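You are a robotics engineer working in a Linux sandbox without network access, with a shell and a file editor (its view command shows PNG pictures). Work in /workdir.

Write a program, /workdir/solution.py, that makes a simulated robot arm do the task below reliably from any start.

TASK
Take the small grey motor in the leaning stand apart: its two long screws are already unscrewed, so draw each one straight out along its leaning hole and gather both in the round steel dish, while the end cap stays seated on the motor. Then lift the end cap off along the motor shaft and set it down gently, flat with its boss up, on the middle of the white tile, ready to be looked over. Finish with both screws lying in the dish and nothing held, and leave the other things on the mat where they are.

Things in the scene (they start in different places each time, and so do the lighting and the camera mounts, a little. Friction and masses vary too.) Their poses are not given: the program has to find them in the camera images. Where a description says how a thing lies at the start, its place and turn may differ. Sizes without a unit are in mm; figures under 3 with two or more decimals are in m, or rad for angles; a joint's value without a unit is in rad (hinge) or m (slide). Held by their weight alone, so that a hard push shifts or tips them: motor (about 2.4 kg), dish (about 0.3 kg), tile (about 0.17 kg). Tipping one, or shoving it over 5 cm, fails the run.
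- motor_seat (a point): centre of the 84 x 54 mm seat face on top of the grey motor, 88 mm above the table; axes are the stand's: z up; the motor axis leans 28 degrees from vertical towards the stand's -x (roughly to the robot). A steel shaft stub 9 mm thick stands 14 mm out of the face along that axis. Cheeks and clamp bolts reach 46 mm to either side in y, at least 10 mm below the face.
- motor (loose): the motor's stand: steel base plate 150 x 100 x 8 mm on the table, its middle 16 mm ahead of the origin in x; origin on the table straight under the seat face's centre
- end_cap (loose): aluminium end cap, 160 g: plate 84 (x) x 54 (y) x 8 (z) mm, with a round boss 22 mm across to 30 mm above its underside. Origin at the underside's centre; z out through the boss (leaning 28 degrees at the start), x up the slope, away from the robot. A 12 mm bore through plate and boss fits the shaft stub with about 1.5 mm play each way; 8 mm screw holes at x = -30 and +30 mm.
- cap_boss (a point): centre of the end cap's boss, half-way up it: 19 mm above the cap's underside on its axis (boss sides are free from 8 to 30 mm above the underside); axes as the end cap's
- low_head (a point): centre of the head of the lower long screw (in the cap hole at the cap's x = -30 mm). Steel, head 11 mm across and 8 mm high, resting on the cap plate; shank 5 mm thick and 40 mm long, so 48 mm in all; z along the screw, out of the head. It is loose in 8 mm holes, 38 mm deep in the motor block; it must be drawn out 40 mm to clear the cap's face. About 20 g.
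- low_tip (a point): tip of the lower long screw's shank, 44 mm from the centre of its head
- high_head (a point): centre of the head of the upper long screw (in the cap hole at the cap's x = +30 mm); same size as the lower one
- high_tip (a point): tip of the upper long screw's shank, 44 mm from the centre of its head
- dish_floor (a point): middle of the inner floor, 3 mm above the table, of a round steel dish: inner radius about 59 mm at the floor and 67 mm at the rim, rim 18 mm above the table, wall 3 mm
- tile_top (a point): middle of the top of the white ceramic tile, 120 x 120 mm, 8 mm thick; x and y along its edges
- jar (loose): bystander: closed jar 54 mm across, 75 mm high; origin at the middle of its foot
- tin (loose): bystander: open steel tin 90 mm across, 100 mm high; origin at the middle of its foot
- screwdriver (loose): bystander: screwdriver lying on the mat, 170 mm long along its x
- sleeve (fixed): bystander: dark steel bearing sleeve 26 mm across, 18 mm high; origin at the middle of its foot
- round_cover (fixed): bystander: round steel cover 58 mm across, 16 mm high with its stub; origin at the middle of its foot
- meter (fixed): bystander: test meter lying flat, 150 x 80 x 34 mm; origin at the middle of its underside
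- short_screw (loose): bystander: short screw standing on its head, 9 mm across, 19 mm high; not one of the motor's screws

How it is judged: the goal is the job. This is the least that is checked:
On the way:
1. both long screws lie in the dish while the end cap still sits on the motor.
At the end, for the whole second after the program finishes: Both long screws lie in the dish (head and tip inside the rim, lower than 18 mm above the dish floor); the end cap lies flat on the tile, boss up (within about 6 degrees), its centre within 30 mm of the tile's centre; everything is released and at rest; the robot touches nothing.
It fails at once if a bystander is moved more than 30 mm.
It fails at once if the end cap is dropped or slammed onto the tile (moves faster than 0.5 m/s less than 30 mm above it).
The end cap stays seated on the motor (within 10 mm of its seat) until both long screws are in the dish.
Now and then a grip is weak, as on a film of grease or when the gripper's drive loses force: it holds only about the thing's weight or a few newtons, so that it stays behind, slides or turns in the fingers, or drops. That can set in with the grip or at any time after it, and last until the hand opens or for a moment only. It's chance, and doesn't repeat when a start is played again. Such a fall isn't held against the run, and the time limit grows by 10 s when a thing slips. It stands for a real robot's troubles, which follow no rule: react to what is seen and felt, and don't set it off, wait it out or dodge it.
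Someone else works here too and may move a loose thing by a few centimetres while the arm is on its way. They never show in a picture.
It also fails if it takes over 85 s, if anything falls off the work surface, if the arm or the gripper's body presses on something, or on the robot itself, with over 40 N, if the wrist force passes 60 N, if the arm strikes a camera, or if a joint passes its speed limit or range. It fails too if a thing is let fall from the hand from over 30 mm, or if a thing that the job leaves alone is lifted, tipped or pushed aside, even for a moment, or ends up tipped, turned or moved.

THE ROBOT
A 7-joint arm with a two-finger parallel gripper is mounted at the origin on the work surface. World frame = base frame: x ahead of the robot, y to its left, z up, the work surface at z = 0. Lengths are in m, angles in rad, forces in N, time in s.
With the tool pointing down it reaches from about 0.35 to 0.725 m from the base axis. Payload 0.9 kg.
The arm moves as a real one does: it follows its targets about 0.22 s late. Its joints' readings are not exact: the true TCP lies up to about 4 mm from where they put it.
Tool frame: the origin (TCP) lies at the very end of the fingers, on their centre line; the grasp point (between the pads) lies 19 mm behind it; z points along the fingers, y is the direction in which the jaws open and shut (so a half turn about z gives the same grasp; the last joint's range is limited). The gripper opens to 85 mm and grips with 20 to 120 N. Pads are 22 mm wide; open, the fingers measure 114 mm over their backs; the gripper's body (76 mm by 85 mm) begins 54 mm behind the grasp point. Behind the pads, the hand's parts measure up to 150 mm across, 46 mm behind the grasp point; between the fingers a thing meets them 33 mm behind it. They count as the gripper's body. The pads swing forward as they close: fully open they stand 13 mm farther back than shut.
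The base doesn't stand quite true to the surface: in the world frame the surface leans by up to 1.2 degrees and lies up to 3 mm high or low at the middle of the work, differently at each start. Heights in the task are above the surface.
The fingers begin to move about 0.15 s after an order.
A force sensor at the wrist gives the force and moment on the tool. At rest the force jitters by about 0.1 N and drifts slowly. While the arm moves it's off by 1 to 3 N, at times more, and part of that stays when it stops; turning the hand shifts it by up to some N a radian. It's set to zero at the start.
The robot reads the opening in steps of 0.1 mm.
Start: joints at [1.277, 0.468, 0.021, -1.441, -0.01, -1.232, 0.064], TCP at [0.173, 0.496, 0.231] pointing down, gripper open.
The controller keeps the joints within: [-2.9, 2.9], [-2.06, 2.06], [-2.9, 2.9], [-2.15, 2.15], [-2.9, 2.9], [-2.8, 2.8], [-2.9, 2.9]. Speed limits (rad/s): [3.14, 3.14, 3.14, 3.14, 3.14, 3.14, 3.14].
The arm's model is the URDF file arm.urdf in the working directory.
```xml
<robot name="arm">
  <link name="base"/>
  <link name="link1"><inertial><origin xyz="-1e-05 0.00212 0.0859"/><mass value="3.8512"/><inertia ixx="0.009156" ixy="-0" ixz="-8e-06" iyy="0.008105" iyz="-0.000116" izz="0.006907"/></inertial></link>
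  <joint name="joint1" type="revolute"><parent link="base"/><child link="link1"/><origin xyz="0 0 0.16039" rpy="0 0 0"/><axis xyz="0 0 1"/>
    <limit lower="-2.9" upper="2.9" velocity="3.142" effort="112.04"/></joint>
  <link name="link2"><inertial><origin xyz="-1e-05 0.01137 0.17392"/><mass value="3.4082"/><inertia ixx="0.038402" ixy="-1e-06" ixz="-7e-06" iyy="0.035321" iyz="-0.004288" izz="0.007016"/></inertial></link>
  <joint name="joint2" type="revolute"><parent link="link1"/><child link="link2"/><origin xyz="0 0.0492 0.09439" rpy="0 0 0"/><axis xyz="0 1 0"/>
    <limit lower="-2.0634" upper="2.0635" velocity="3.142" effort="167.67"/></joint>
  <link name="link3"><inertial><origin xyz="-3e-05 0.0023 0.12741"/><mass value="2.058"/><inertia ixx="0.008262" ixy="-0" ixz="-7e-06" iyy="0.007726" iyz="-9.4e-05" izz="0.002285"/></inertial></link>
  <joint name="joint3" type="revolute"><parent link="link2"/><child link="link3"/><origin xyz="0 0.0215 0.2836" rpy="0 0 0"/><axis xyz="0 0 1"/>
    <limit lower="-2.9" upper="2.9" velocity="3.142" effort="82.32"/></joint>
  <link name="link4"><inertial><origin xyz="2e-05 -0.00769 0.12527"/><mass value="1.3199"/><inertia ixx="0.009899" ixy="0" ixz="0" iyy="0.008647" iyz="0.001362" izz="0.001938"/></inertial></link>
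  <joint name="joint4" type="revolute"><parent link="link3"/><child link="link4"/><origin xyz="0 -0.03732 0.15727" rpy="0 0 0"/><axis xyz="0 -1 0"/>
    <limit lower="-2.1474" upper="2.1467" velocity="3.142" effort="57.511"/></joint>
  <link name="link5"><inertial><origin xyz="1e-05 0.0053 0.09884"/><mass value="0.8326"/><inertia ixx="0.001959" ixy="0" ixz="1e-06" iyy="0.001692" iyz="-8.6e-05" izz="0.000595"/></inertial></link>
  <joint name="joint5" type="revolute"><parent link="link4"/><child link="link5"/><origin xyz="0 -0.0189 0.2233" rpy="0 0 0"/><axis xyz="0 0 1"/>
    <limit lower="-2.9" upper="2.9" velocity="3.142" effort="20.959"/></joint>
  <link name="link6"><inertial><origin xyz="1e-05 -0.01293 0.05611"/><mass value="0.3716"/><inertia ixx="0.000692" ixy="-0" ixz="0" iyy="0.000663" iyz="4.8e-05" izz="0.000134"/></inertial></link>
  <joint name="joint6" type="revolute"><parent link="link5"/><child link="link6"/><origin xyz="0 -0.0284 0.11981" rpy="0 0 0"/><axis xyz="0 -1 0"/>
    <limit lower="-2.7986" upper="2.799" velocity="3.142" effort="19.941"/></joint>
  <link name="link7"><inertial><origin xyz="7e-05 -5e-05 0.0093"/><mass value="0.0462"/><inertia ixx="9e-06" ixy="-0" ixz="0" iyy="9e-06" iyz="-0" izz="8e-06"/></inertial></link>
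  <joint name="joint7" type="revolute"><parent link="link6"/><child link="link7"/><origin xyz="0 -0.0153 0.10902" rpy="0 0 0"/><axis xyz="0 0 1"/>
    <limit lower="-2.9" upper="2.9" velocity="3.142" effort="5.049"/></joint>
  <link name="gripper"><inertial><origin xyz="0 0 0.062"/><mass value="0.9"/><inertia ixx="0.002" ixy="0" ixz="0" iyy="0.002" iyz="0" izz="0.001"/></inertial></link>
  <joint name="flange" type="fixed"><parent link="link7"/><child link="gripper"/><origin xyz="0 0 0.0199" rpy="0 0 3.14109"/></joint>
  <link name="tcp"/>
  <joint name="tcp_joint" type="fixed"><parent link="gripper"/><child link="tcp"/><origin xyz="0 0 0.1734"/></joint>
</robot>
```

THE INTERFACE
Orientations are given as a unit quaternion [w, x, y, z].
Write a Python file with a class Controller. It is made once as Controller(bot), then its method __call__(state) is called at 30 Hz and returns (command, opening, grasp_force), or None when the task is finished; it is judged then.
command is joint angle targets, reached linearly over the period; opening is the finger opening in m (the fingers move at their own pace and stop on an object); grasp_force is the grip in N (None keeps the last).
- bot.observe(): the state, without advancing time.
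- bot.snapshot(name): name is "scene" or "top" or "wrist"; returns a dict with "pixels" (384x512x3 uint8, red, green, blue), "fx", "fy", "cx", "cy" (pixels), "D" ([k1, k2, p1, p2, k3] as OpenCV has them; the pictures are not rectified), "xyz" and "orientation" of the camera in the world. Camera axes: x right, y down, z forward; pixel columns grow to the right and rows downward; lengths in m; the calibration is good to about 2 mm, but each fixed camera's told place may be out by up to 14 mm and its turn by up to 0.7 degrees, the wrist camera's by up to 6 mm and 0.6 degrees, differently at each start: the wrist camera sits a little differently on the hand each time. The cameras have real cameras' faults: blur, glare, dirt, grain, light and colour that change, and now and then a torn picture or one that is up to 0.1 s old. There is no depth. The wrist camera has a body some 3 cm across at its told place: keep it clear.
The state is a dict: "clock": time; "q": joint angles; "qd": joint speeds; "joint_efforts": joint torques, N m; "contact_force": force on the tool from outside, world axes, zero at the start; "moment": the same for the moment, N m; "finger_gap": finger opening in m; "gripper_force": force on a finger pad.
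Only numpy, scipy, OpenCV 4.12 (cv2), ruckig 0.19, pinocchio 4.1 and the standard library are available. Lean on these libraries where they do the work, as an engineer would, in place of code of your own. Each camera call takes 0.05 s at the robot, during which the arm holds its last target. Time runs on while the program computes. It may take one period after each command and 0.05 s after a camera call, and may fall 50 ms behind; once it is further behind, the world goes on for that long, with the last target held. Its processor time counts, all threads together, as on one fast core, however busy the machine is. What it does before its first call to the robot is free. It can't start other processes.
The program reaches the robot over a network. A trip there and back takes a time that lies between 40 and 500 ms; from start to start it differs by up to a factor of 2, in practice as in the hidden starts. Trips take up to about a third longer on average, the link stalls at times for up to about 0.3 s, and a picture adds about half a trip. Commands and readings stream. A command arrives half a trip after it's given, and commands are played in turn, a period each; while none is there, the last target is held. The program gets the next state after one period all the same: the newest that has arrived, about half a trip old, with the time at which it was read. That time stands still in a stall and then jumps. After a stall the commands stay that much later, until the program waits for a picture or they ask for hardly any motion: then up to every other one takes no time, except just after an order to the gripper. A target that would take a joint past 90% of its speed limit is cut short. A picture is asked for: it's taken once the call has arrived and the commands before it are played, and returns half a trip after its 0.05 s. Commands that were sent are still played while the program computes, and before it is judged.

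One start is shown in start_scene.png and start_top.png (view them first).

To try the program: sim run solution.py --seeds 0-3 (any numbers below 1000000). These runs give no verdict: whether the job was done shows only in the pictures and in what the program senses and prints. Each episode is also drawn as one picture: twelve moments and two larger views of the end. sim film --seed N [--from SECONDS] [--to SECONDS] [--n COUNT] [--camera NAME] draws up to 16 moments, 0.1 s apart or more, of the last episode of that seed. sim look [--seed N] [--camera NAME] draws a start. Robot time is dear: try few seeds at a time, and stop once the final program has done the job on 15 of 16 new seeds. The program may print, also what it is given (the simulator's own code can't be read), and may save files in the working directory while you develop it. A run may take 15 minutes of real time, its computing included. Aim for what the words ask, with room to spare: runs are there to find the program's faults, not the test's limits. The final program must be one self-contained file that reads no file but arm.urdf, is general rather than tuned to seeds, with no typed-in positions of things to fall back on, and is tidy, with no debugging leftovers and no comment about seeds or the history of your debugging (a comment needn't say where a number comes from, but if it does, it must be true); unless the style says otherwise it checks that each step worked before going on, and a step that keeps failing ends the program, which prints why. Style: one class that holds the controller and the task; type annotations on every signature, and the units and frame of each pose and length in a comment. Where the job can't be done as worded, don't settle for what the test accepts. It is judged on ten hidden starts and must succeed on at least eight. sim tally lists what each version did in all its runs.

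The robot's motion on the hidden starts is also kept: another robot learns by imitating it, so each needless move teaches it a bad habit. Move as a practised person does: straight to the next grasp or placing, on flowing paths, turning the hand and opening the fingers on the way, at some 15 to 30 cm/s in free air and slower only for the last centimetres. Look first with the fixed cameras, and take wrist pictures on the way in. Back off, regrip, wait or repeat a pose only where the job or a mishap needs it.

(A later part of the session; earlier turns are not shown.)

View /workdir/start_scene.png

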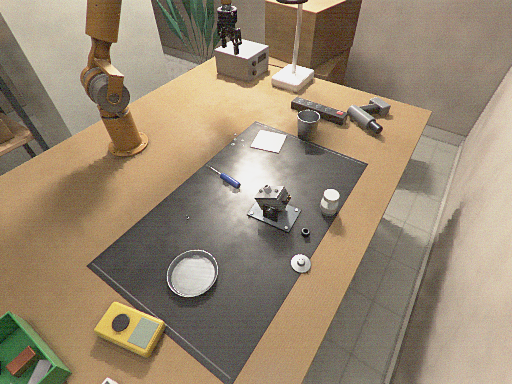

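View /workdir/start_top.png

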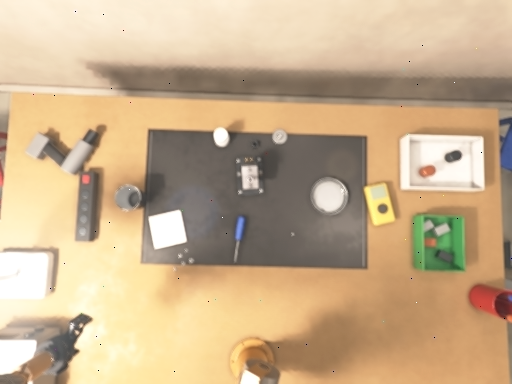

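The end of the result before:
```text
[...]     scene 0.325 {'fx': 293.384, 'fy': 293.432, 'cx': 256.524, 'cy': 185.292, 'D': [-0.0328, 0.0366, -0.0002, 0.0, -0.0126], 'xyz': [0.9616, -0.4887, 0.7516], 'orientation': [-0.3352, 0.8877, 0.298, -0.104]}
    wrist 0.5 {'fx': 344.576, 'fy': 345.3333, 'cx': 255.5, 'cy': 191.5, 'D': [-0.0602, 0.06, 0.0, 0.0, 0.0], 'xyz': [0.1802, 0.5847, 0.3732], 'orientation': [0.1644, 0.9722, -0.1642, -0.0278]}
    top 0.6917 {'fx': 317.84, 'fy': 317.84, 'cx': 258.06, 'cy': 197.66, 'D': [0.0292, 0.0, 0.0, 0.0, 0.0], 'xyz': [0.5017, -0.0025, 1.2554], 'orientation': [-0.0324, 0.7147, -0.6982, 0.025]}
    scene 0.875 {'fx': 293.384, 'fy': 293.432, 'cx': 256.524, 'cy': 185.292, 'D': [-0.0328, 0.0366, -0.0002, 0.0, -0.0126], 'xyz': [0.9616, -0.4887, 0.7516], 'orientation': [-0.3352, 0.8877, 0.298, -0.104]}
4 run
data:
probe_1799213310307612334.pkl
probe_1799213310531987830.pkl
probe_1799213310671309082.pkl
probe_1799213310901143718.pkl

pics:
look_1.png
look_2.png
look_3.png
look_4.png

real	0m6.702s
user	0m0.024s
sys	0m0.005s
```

```bash
cd /workdir; cat > dev/v1.py <<'E'
import pickle,glob,cv2,numpy as np
import pinocchio as pin
from scipy.spatial.transform import Rotation as R
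fs=sorted(glob.glob('data/probe_*.pkl'))
rows=[]
m=pin.buildModelFromUrdf('arm.urdf');d=m.createData()
for f in fs:
    o=pickle.load(open(f,'rb'))
    t=o['snaps'][0][1]
    print(f,t['xyz'])
    rows.append(cv2.resize(t['pixels'][100:300,110:410,::-1],None,fx=3,fy=3,interpolation=cv2.INTER_CUBIC))
    pin.framesForwardKinematics(m,d,o['state']['q']);T=d.oMf[m.getFrameId('tcp')]
    w=o['snaps'][2][1]
    C=pin.SE3(R.from_quat(w['orientation'],scalar_first=True).as_matrix(),np.array(w['xyz']))
    print(T,T.inverse()*C)
cv2.imwrite('pics/v.png',np.vstack([np.hstack(rows[:2]),np.hstack(rows[2:])]))
E
python dev/v1.py
```

View /workdir/pics/v.png

```text
data/probe_1799213310307612334.pkl [ 0.52392499 -0.01939607  1.23404234]
  R =
     0.32945     0.944173 -0.000539197
    0.944172    -0.329451  -0.00132349
 -0.00142724 -7.30714e-05    -0.999999
  p = 0.172818 0.495398 0.230691
   R =
 0.00119001    -0.94503   -0.326983
   0.999999  0.00116216 0.000280555
0.000114873   -0.326983     0.94503
  p =  0.0868483 -0.0224649  -0.142839

data/probe_1799213310531987830.pkl [0.51675596 0.00930149 1.24779605]
  R =
    0.329433     0.944179 -0.000526999
    0.944178    -0.329433  -0.00125936
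 -0.00136268 -8.27057e-05    -0.999999
  p = 0.172814 0.495422 0.230714
   R =
 0.00118729   -0.945007   -0.327049
   0.999999   0.0011588 0.000281954
0.000112537   -0.327049    0.945007
  p =   0.086831 -0.0224634  -0.142818

data/probe_1799213310671309082.pkl [0.51010867 0.00357949 1.25965639]
  R =
    0.329447     0.944174 -0.000545993
    0.944173    -0.329447  -0.00136586
 -0.00146949 -6.55333e-05    -0.999999
  p = 0.172813 0.495376 0.230676
   R =
  0.0011901   -0.945012   -0.327033
   0.999999  0.00115807 0.000292675
0.000102145   -0.327034    0.945013
  p =  0.0865648 -0.0224628   -0.14296

data/probe_1799213310901143718.pkl [ 0.50167712 -0.00247616  1.25540962]
  R =
    0.329473     0.944165 -0.000538261
    0.944164    -0.329473  -0.00137105
 -0.00147184 -5.64822e-05    -0.999999
  p = 0.172827 0.495368 0.230678
   R =
 0.00119514   -0.944864   -0.327462
   0.999999  0.00115599 0.000314198
8.16678e-05   -0.327462    0.944864
  p =  0.0866208 -0.0224586  -0.142681
```

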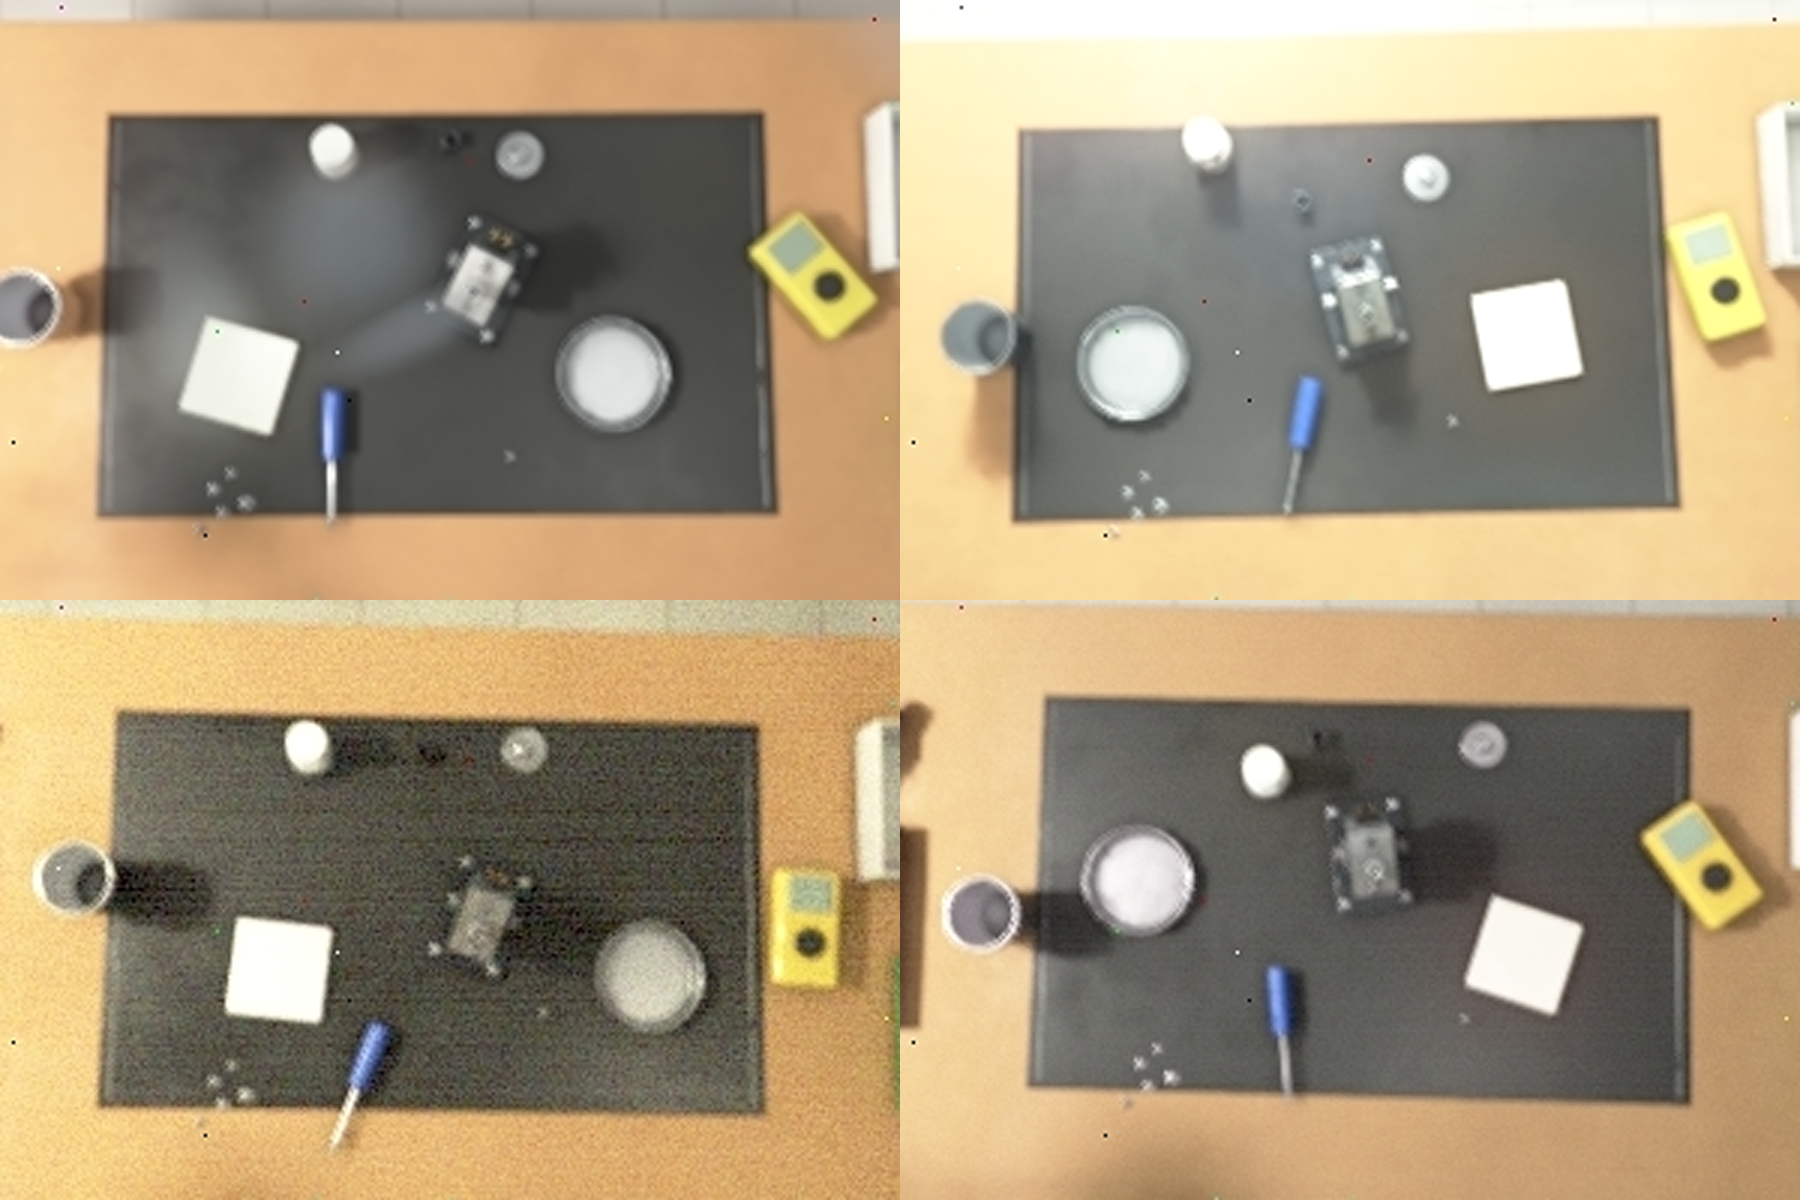

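```bash
cd /workdir; cat > dev/v2.py <<'E'
import pickle,glob,cv2,numpy as np
from scipy.spatial.transform import Rotation as R
fs=sorted(glob.glob('data/probe_*.pkl'))
def proj(s,P):
    Rm=R.from_quat(s['orientation'],scalar_first=True).as_matrix()
    K=np.array([[s['fx'],0,s['cx']],[0,s['fy'],s['cy']],[0,0,1]])
    return cv2.projectPoints((P-s['xyz'])@Rm,np.zeros(3),np.zeros(3),K,np.array(s['D'],float))[0][:,0]
rows=[]
for f in fs:
    o=pickle.load(open(f,'rb'))
    t=o['snaps'][0][1]
    xs=0.75-np.arange(450)*0.0007; ys=0.15-np.arange(450)*0.0007
    X,Y=np.meshgrid(xs,ys,indexing='ij')
    uv=proj(t,np.c_[X.ravel(),Y.ravel(),0*X.ravel()+0.008]).reshape(450,450,2).astype(np.float32)
    a=cv2.remap(t['pixels'],uv,None,cv2.INTER_CUBIC)
    s=o['snaps'][1][1]
    u=proj(s,np.array([[0.57,0,0.05]]))[0].astype(int)
    b=cv2.resize(s['pixels'][u[1]-45:u[1]+45,u[0]-45:u[0]+45],(450,450),interpolation=cv2.INTER_CUBIC)
    rows.append(np.vstack([a,b])[:,:,::-1])
cv2.imwrite('pics/v.png',np.hstack(rows))
E
python dev/v2.py; mkdir -p looks; for s in $(seq 4 27); do p=$(sim look --seed $s --camera top | cut -d' ' -f2); mv $p looks/top_$s.png; done; python - <<'E'
import cv2,numpy as np
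ims=[cv2.imread(f'/workdir/looks/top_{s}.png')[115:290,110:410] for s in range(4,28)]
cv2.imwrite('/workdir/pics/v2.png',cv2.resize(np.vstack([np.hstack(ims[i:i+4]) for i in range(0,24,4)]),None,fx=1.5,fy=1.5))
E
```

View /workdir/pics/v.png

View /workdir/pics/v2.png

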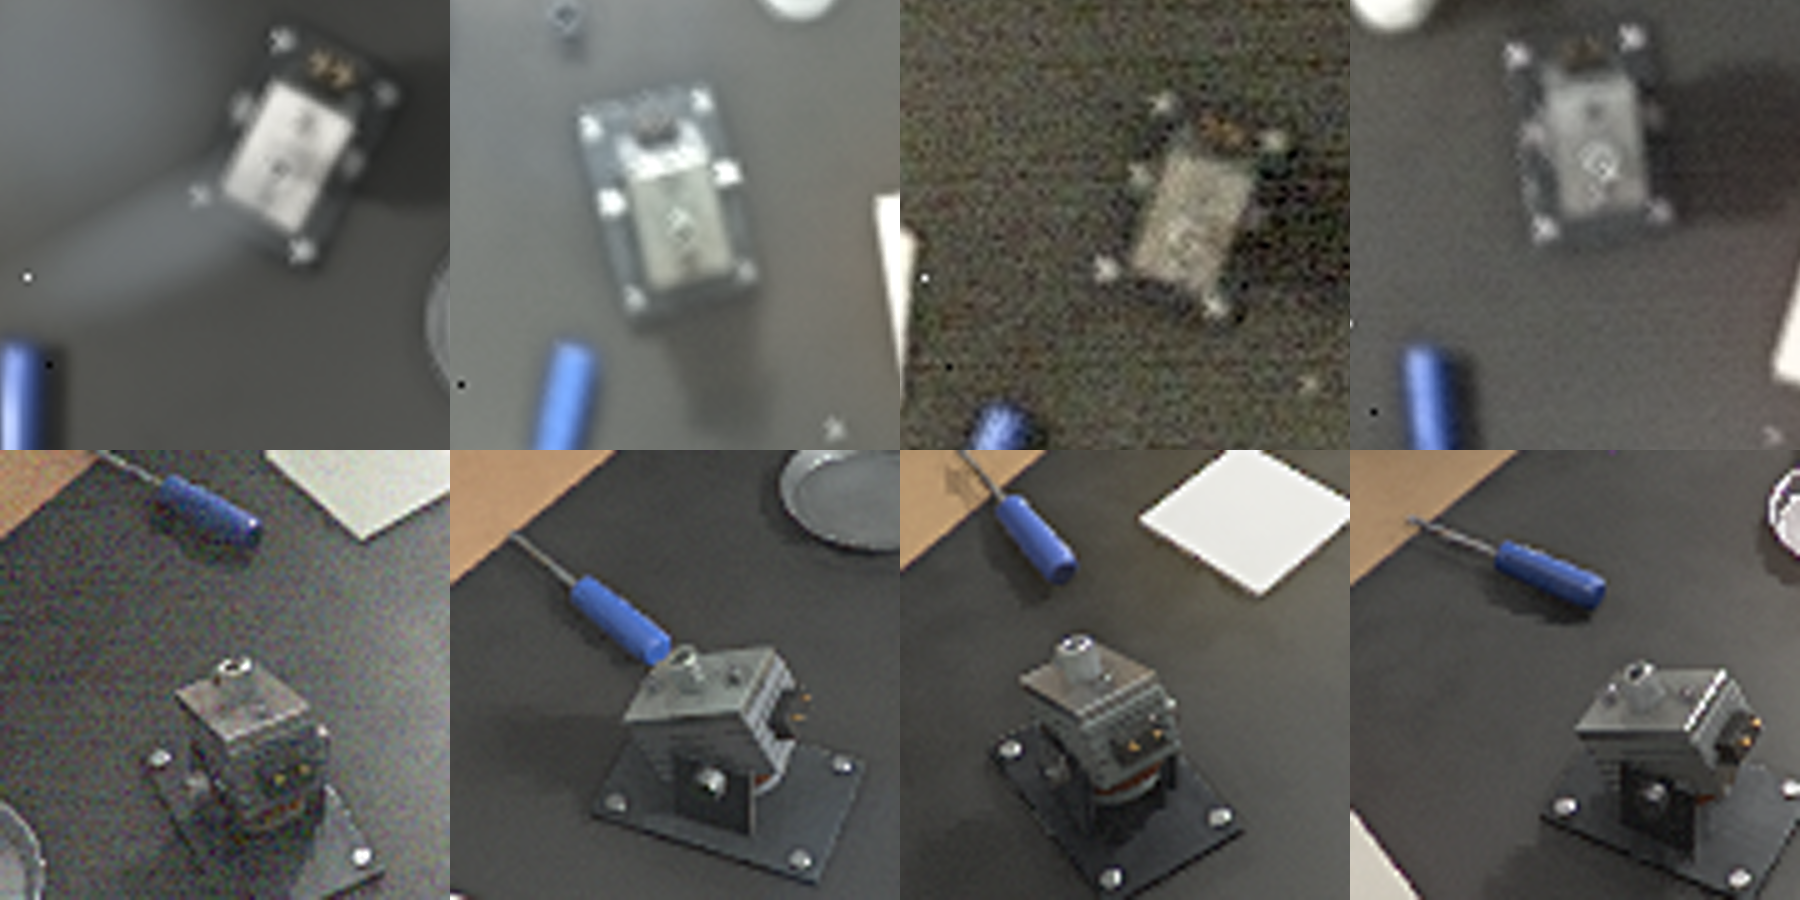

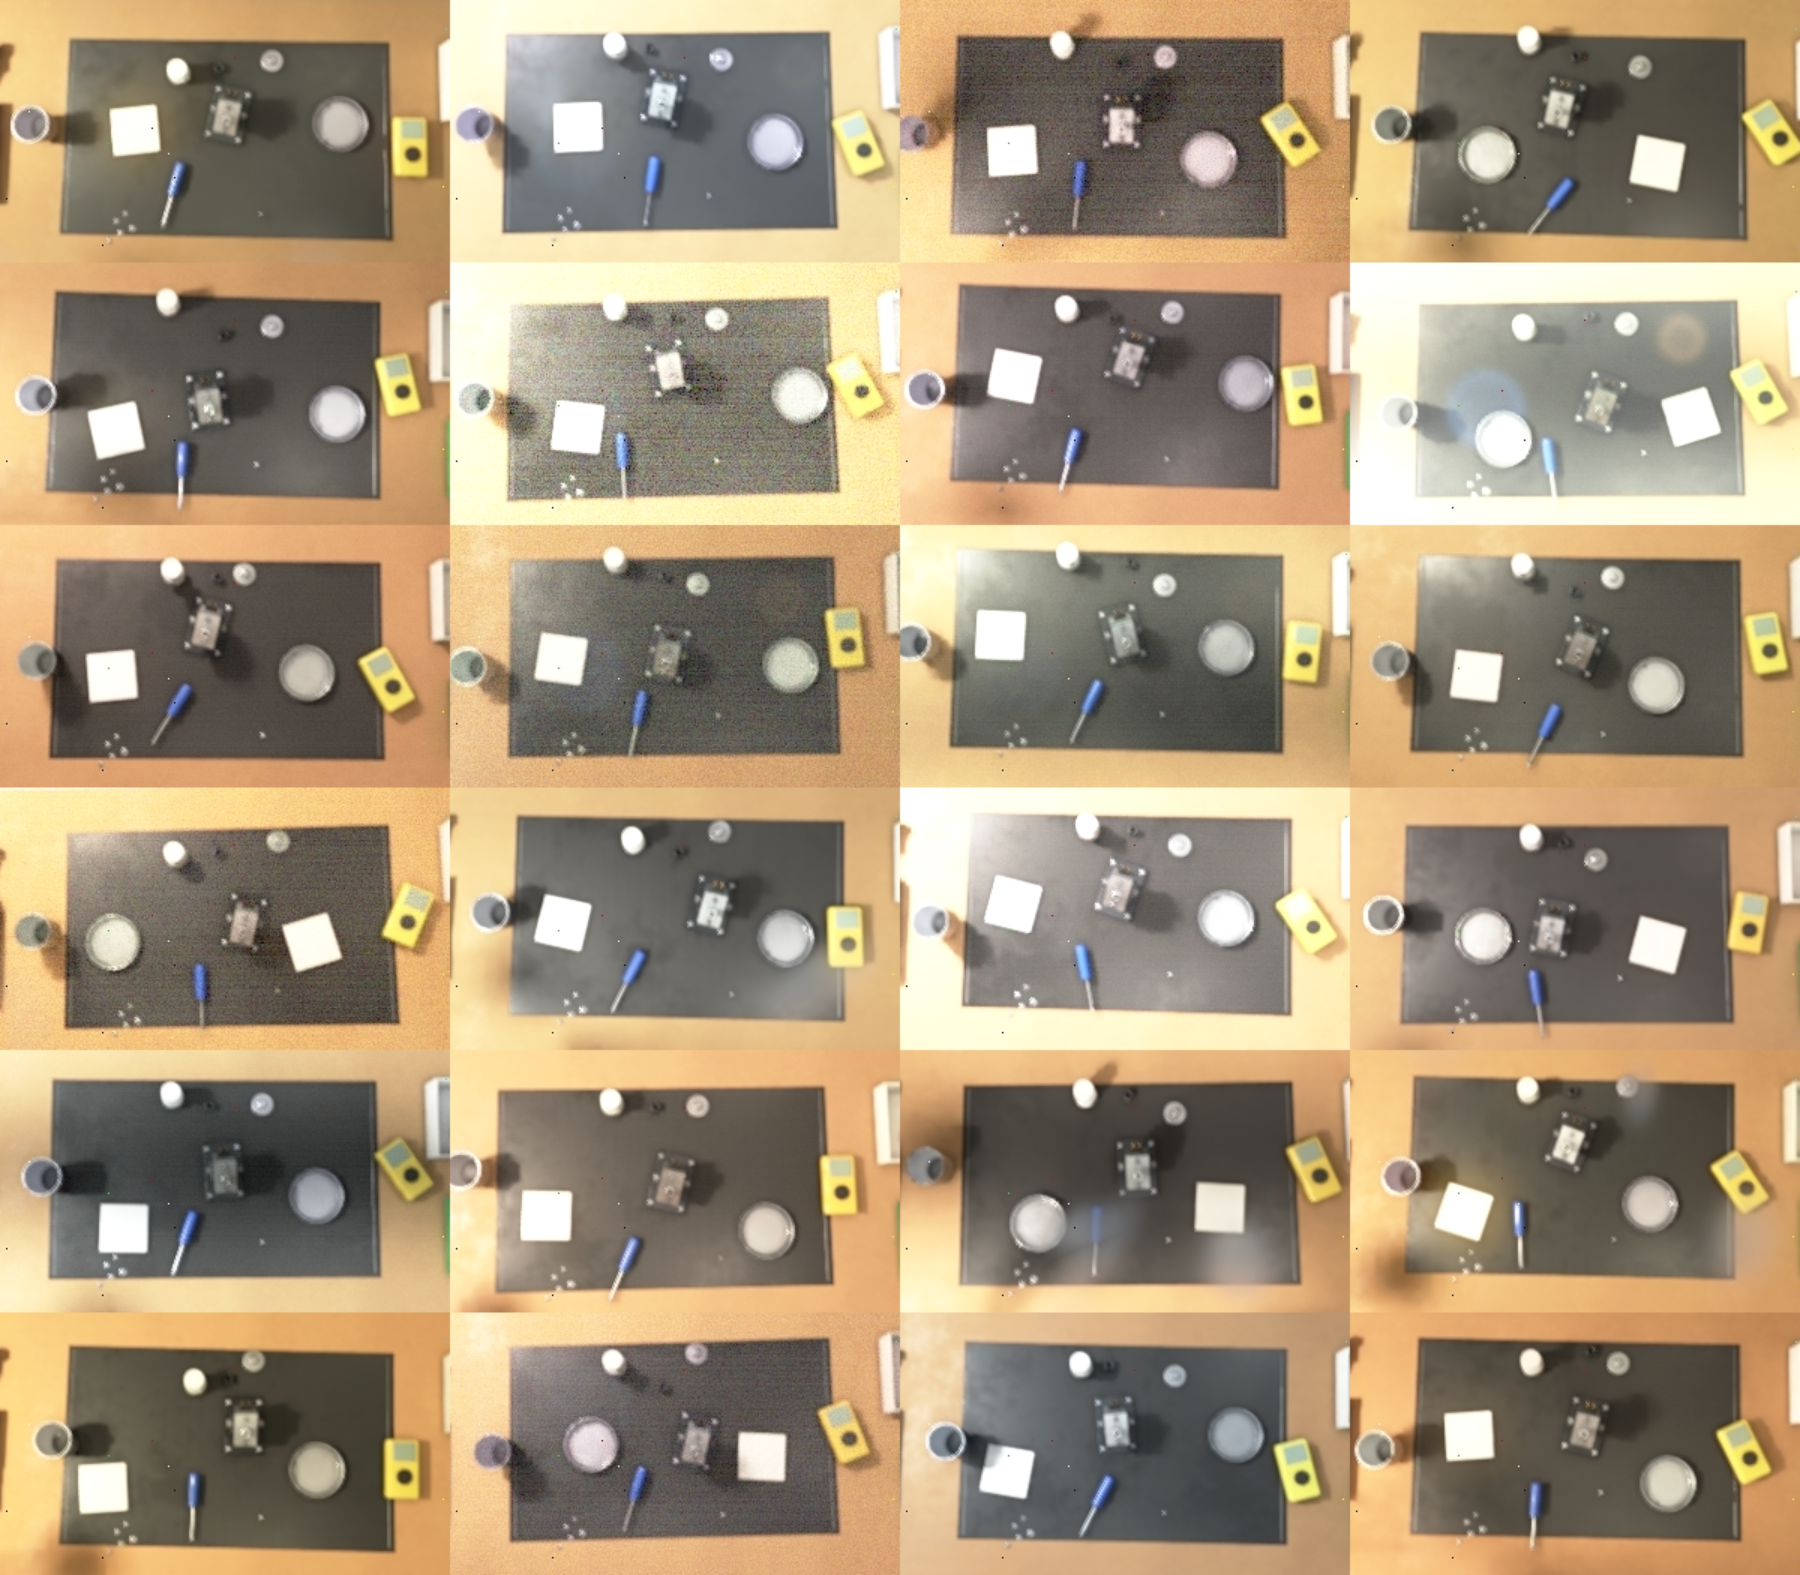

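```bash
cd /workdir; cat > dev/mklooks.py <<'E'
# dev only: give the free "look" pictures an approximate calibration from the mat's corners
import pickle,glob,cv2,numpy as np
from scipy.spatial.transform import Rotation as R
def corners(im):
    f=cv2.GaussianBlur(im,(0,0),1.5).astype(np.float32)
    g=f[...,2]*0+f[...,0]
    thr=(np.median(g[170:240,170:350])+np.median(g[285:330,150:370]))/2
    m=(g<thr).astype(np.uint8)
    m=cv2.morphologyEx(m,cv2.MORPH_OPEN,np.ones((3,3)))
    n,l,st,_=cv2.connectedComponentsWithStats(m)
    k=np.bincount(l[170:240,170:350].ravel(),minlength=n);k[0]=0
    c=max(cv2.findContours((l==k.argmax()).astype(np.uint8),cv2.RETR_EXTERNAL,cv2.CHAIN_APPROX_NONE)[0],key=len)[:,0]
    return np.array([c[(c@d).argmax()] for d in [(-1,-2),(1,-2),(1,2),(-1,2)]],float)
W=[]
for f in sorted(glob.glob('data/probe_*.pkl')):
    s=pickle.load(open(f,'rb'))['snaps'][0][1]
    K=np.array([[s['fx'],0,s['cx']],[0,s['fy'],s['cy']],[0,0,1]]);D=np.array(s['D'],float)
    n=cv2.undistortPoints(corners(s['pixels'])[:,None],K,D)[:,0]
    r=np.c_[n,np.ones(4)]@R.from_quat(s['orientation'],scalar_first=True).as_matrix().T
    P=s['xyz']-r*(s['xyz'][2]/r[:,2:]);W.append(P);print(P[:,:2].round(3).ravel())
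W=np.mean(W,0)
out={}
for f in glob.glob('looks/top_*.png'):
    im=cv2.imread(f)[:,:,::-1].copy()
    c=corners(im)
    from scipy.optimize import least_squares
    R0=R.from_quat(s['orientation'],scalar_first=True)
    def res(x):
        Rm=(R.from_rotvec(x[3:])*R0).as_matrix()
        return np.r_[(cv2.projectPoints((W-x[:3]-[.513,0,1.25])@Rm,np.zeros(3),np.zeros(3),K,D)[0][:,0]-c).ravel(),x[:3]/.015,x[3:]/.03]
    x=least_squares(res,np.zeros(6),loss='soft_l1').x
    out[int(f.split('_')[1][:-4])]=dict(s,pixels=im,xyz=x[:3]+[.513,0,1.25],orientation=(R.from_rotvec(x[3:])*R0).as_quat(scalar_first=True))
pickle.dump(out,open('data/looks.pkl','wb'))
E
for s in $(seq 28 51); do p=$(sim look --seed $s --camera top | cut -d' ' -f2); mv $p looks/top_$s.png; done
python dev/mklooks.py
cat > dev/coarse.py <<'E'
import pickle,glob,cv2,numpy as np,time
from scipy.spatial.transform import Rotation as R
def proj(s,P):
    Rm=R.from_quat(s['orientation'],scalar_first=True).as_matrix()
    c=(P-s['xyz'])@Rm; n=c[...,:2]/c[...,2:]; r2=(n*n).sum(-1,keepdims=True);k1,k2,p1,p2,k3=s['D']
    return n*(1+r2*(k1+r2*(k2+r2*k3)))*[s['fx'],s['fy']]+[s['cx'],s['cy']]
PIX=0.004
def plan(s,z):
    X,Y=np.meshgrid(np.arange(0.25,0.85,PIX),np.arange(-0.55,0.55,PIX),indexing='ij')
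    uv=proj(s,np.dstack([X,Y,0*X+z])).astype(np.float32)
    g=cv2.medianBlur(s['pixels'],3).min(2).astype(np.float32) if 0 else s['pixels'].mean(2).astype(np.float32)
    return cv2.remap(g,uv,None,cv2.INTER_LINEAR),X,Y
def search(s,z,shade,half,yaws):
    g,X,Y=plan(s,z);n=int(half/PIX)
    a=np.arange(-n,n+1)*PIX;x,y=np.meshgrid(a,a,indexing='ij');best=(-1,)
    for yaw in yaws:
        c,sn=np.cos(yaw),np.sin(yaw)
        t=cv2.GaussianBlur(shade(c*x+sn*y,c*y-sn*x).astype(np.float32),(0,0),0.8)
        r=cv2.matchTemplate(g,t,cv2.TM_CCOEFF_NORMED)
        i,j=np.unravel_index(r.argmax(),r.shape)
        best=max(best,(r[i,j],X[i+n,j+n],Y[i+n,j+n],yaw))
    return best
tile=lambda x,y:np.maximum(abs(x),abs(y))<.06
dish=lambda x,y:np.interp(np.hypot(x,y),[.052,.058,.068,.072],[1,.5,.4,0])
def motor(x,y):
    return 1.0*((abs(x+.004)<.038)&(abs(y)<.027))+.4*((abs(x-.04)<.008)&(abs(y)<.027))+1.0*(np.hypot(abs(x-.016)-.06,abs(y)-.036)<.007)+.5*(np.hypot(x-.02,abs(y)-.04)<.007)
def find(s):
    return search(s,.008,tile,.085,np.radians(np.arange(-45,45,7.5))),search(s,.01,dish,.085,[0]),search(s,.08,motor,.085,np.radians(np.arange(-45,46,5)))
if __name__=='__main__':
  L=pickle.load(open('data/looks.pkl','rb'));ims=[]
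  for k in sorted(L):
    s=L[k];t=time.process_time();r=find(s)
    print(k,np.round(r,3).tolist(),round(time.process_time()-t,3))
    im=cv2.resize(s['pixels'][:,:,::-1],None,fx=2,fy=2)
    for b,z in zip(r,[.008,.01,.08]):
        u=proj(s,np.array([[b[1],b[2],z],[b[1]+.07*np.cos(b[3]),b[2]+.07*np.sin(b[3]),z]]))*2+.5
        cv2.line(im,tuple(u[0].astype(int)),tuple(u[1].astype(int)),(0,0,255),1)
    ims.append(im[280:500,330:700])
  cv2.imwrite('pics/v.png',np.vstack([np.hstack(ims[i:i+6]) for i in range(0,48,6)]))
E
python dev/coarse.py
```

View /workdir/pics/v.png

```text
[ 0.869  0.427  0.863 -0.425  0.345 -0.418  0.359  0.43 ]
[ 0.836  0.438  0.842 -0.398  0.333 -0.398  0.334  0.445]
[ 0.87   0.427  0.867 -0.426  0.354 -0.412  0.359  0.43 ]
[ 0.856  0.413  0.861 -0.437  0.341 -0.431  0.351  0.408]
4 [[0.97, 0.618, 0.254, 0.131], [0.967, 0.638, -0.286, 0.0], [0.85, 0.642, 0.014, -0.262]] 0.152
5 [[0.904, 0.57, -0.27, 0.262], [0.972, 0.57, -0.27, 0.0], [0.837, 0.674, 0.026, -0.175]] 0.042
6 [[0.947, 0.558, 0.286, 0.131], [0.964, 0.538, -0.222, 0.0], [0.891, 0.618, 0.002, 0.0]] 0.042
7 [[0.978, 0.53, -0.194, -0.131], [0.959, 0.542, 0.242, 0.0], [0.867, 0.654, 0.058, -0.175]] 0.043
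8 [[0.961, 0.502, 0.262, 0.262], [0.968, 0.558, -0.314, 0.0], [0.858, 0.566, 0.022, 0.175]] 0.044
9 [[0.895, 0.53, 0.258, -0.131], [0.926, 0.598, -0.33, 0.0], [0.812, 0.662, 0.01, 0.175]] 0.043
10 [[0.947, 0.622, 0.282, -0.131], [0.953, 0.618, -0.334, 0.0], [0.877, 0.662, -0.018, -0.262]] 0.043
11 [[0.824, 0.534, -0.278, 0.262], [0.748, 0.534, -0.278, 0.0], [0.758, 0.566, -0.022, -0.349]] 0.044
12 [[0.967, 0.558, 0.282, 0.131], [0.954, 0.562, -0.23, 0.0], [0.844, 0.67, 0.034, -0.262]] 0.043
13 [[0.969, 0.598, 0.302, -0.131], [0.972, 0.57, -0.298, 0.0], [0.794, 0.59, 0.026, -0.262]] 0.043
14 [[0.891, 0.642, 0.318, -0.131], [0.952, 0.618, -0.274, 0.0], [0.732, 0.63, -0.006, 0.262]] 0.042
15 [[0.971, 0.55, 0.278, -0.131], [0.974, 0.526, -0.198, 0.0], [0.707, 0.61, 0.002, -0.436]] 0.043
16 [[0.97, 0.558, -0.206, 0.262], [0.927, 0.57, 0.31, 0.0], [0.831, 0.598, -0.03, -0.262]] 0.042
17 [[0.931, 0.578, 0.31, -0.262], [0.939, 0.546, -0.27, 0.0], [0.891, 0.61, -0.074, -0.262]] 0.043
18 [[0.893, 0.59, -0.25, 0.393], [0.945, 0.59, -0.254, 0.0], [0.717, 0.646, 0.038, -0.349]] 0.043
19 [[0.981, 0.542, -0.226, -0.262], [0.946, 0.57, 0.226, 0.0], [0.873, 0.57, 0.05, -0.175]] 0.044
20 [[0.939, 0.47, 0.246, -0.131], [0.958, 0.55, -0.262, 0.0], [0.825, 0.598, -0.014, 0.087]] 0.04
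21 [[0.913, 0.534, 0.306, -0.131], [0.967, 0.482, -0.258, 0.0], [0.792, 0.594, -0.01, -0.262]] 0.04
22 [[0.8, 0.502, -0.266, 0.0], [0.847, 0.506, -0.262, 0.0], [0.763, 0.494, 0.098, -0.436]] 0.044
23 [[0.958, 0.51, 0.274, -0.262], [0.977, 0.534, -0.206, 0.0], [0.898, 0.678, 0.006, -0.349]] 0.044
24 [[0.951, 0.494, 0.33, 0.131], [0.967, 0.546, -0.226, 0.0], [0.872, 0.642, -0.034, 0.0]] 0.044
25 [[0.969, 0.55, -0.23, -0.131], [0.946, 0.594, 0.218, 0.0], [0.843, 0.578, -0.05, -0.262]] 0.043
26 [[0.934, 0.522, 0.314, -0.131], [0.968, 0.626, -0.29, 0.0], [0.879, 0.63, 0.03, 0.087]] 0.042
27 [[0.962, 0.602, 0.294, 0.131], [0.963, 0.482, -0.234, 0.0], [0.872, 0.61, -0.01, -0.262]] 0.043
28 [[0.982, 0.478, 0.258, -0.262], [0.962, 0.59, -0.234, 0.0], [0.897, 0.65, 0.09, -0.175]] 0.044
29 [[0.959, 0.542, -0.326, 0.262], [0.933, 0.534, 0.254, 0.0], [0.912, 0.558, -0.038, -0.262]] 0.043
30 [[0.966, 0.61, 0.33, -0.262], [0.963, 0.57, -0.286, 0.0], [0.725, 0.63, -0.018, 0.087]] 0.042
31 [[0.98, 0.554, -0.306, 0.262], [0.938, 0.53, 0.258, 0.0], [0.794, 0.67, 0.018, 0.087]] 0.041
32 [[0.978, 0.486, -0.326, 0.131], [0.972, 0.582, 0.298, 0.0], [0.896, 0.59, -0.002, -0.087]] 0.043
33 [[0.973, 0.494, -0.214, -0.131], [0.966, 0.598, 0.266, 0.0], [0.891, 0.65, 0.006, -0.175]] 0.044
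34 [[0.97, 0.526, 0.262, -0.262], [0.975, 0.486, -0.266, 0.0], [0.872, 0.546, 0.05, 0.087]] 0.044
35 [[0.979, 0.526, -0.298, 0.131], [0.962, 0.594, 0.254, 0.0], [0.848, 0.622, 0.05, 0.349]] 0.043
36 [[0.958, 0.642, 0.262, 0.262], [0.932, 0.574, -0.226, 0.0], [0.865, 0.59, -0.03, -0.262]] 0.045
37 [[0.923, 0.514, -0.298, 0.131], [0.881, 0.562, 0.302, 0.0], [0.885, 0.654, 0.018, 0.175]] 0.045
38 [[0.955, 0.498, -0.302, 0.0], [0.926, 0.57, 0.278, 0.0], [0.813, 0.61, 0.026, 0.087]] 0.044
39 [[0.942, 0.614, -0.258, 0.262], [0.946, 0.562, 0.274, 0.0], [0.847, 0.582, -0.03, -0.262]] 0.045
40 [[0.97, 0.606, -0.218, -0.262], [0.927, 0.458, 0.306, 0.0], [0.907, 0.614, 0.03, -0.262]] 0.041
41 [[0.982, 0.566, -0.222, -0.131], [0.897, 0.734, -0.294, 0.0], [0.858, 0.598, 0.038, 0.262]] 0.042
42 [[0.981, 0.546, -0.23, 0.131], [0.91, 0.59, 0.242, 0.0], [0.809, 0.67, -0.006, 0.087]] 0.041
43 [[0.934, 0.518, 0.286, -0.131], [0.954, 0.566, -0.282, 0.0], [0.864, 0.674, 0.006, 0.349]] 0.042
44 [[0.981, 0.554, -0.226, -0.262], [0.925, 0.578, 0.294, 0.0], [0.837, 0.602, 0.01, 0.436]] 0.043
45 [[0.952, 0.586, -0.258, -0.262], [0.919, 0.53, 0.25, 0.0], [0.854, 0.654, -0.034, 0.262]] 0.047
46 [[0.985, 0.498, 0.234, -0.131], [0.97, 0.574, -0.286, 0.0], [0.876, 0.67, 0.014, 0.087]] 0.042
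47 [[0.963, 0.57, 0.238, 0.131], [0.974, 0.55, -0.182, 0.0], [0.886, 0.67, 0.034, -0.262]] 0.041
48 [[0.981, 0.55, 0.222, -0.262], [0.97, 0.514, -0.234, 0.0], [0.778, 0.61, 0.058, 0.262]] 0.041
49 [[0.963, 0.546, 0.254, 0.262], [0.955, 0.53, -0.302, 0.0], [0.853, 0.614, 0.01, 0.0]] 0.041
50 [[0.964, 0.53, -0.318, -0.131], [0.919, 0.502, 0.298, 0.0], [0.802, 0.614, 0.074, 0.524]] 0.042
51 [[0.973, 0.63, 0.286, 0.131], [0.972, 0.534, -0.246, 0.0], [0.876, 0.634, 0.034, -0.087]] 0.043
```

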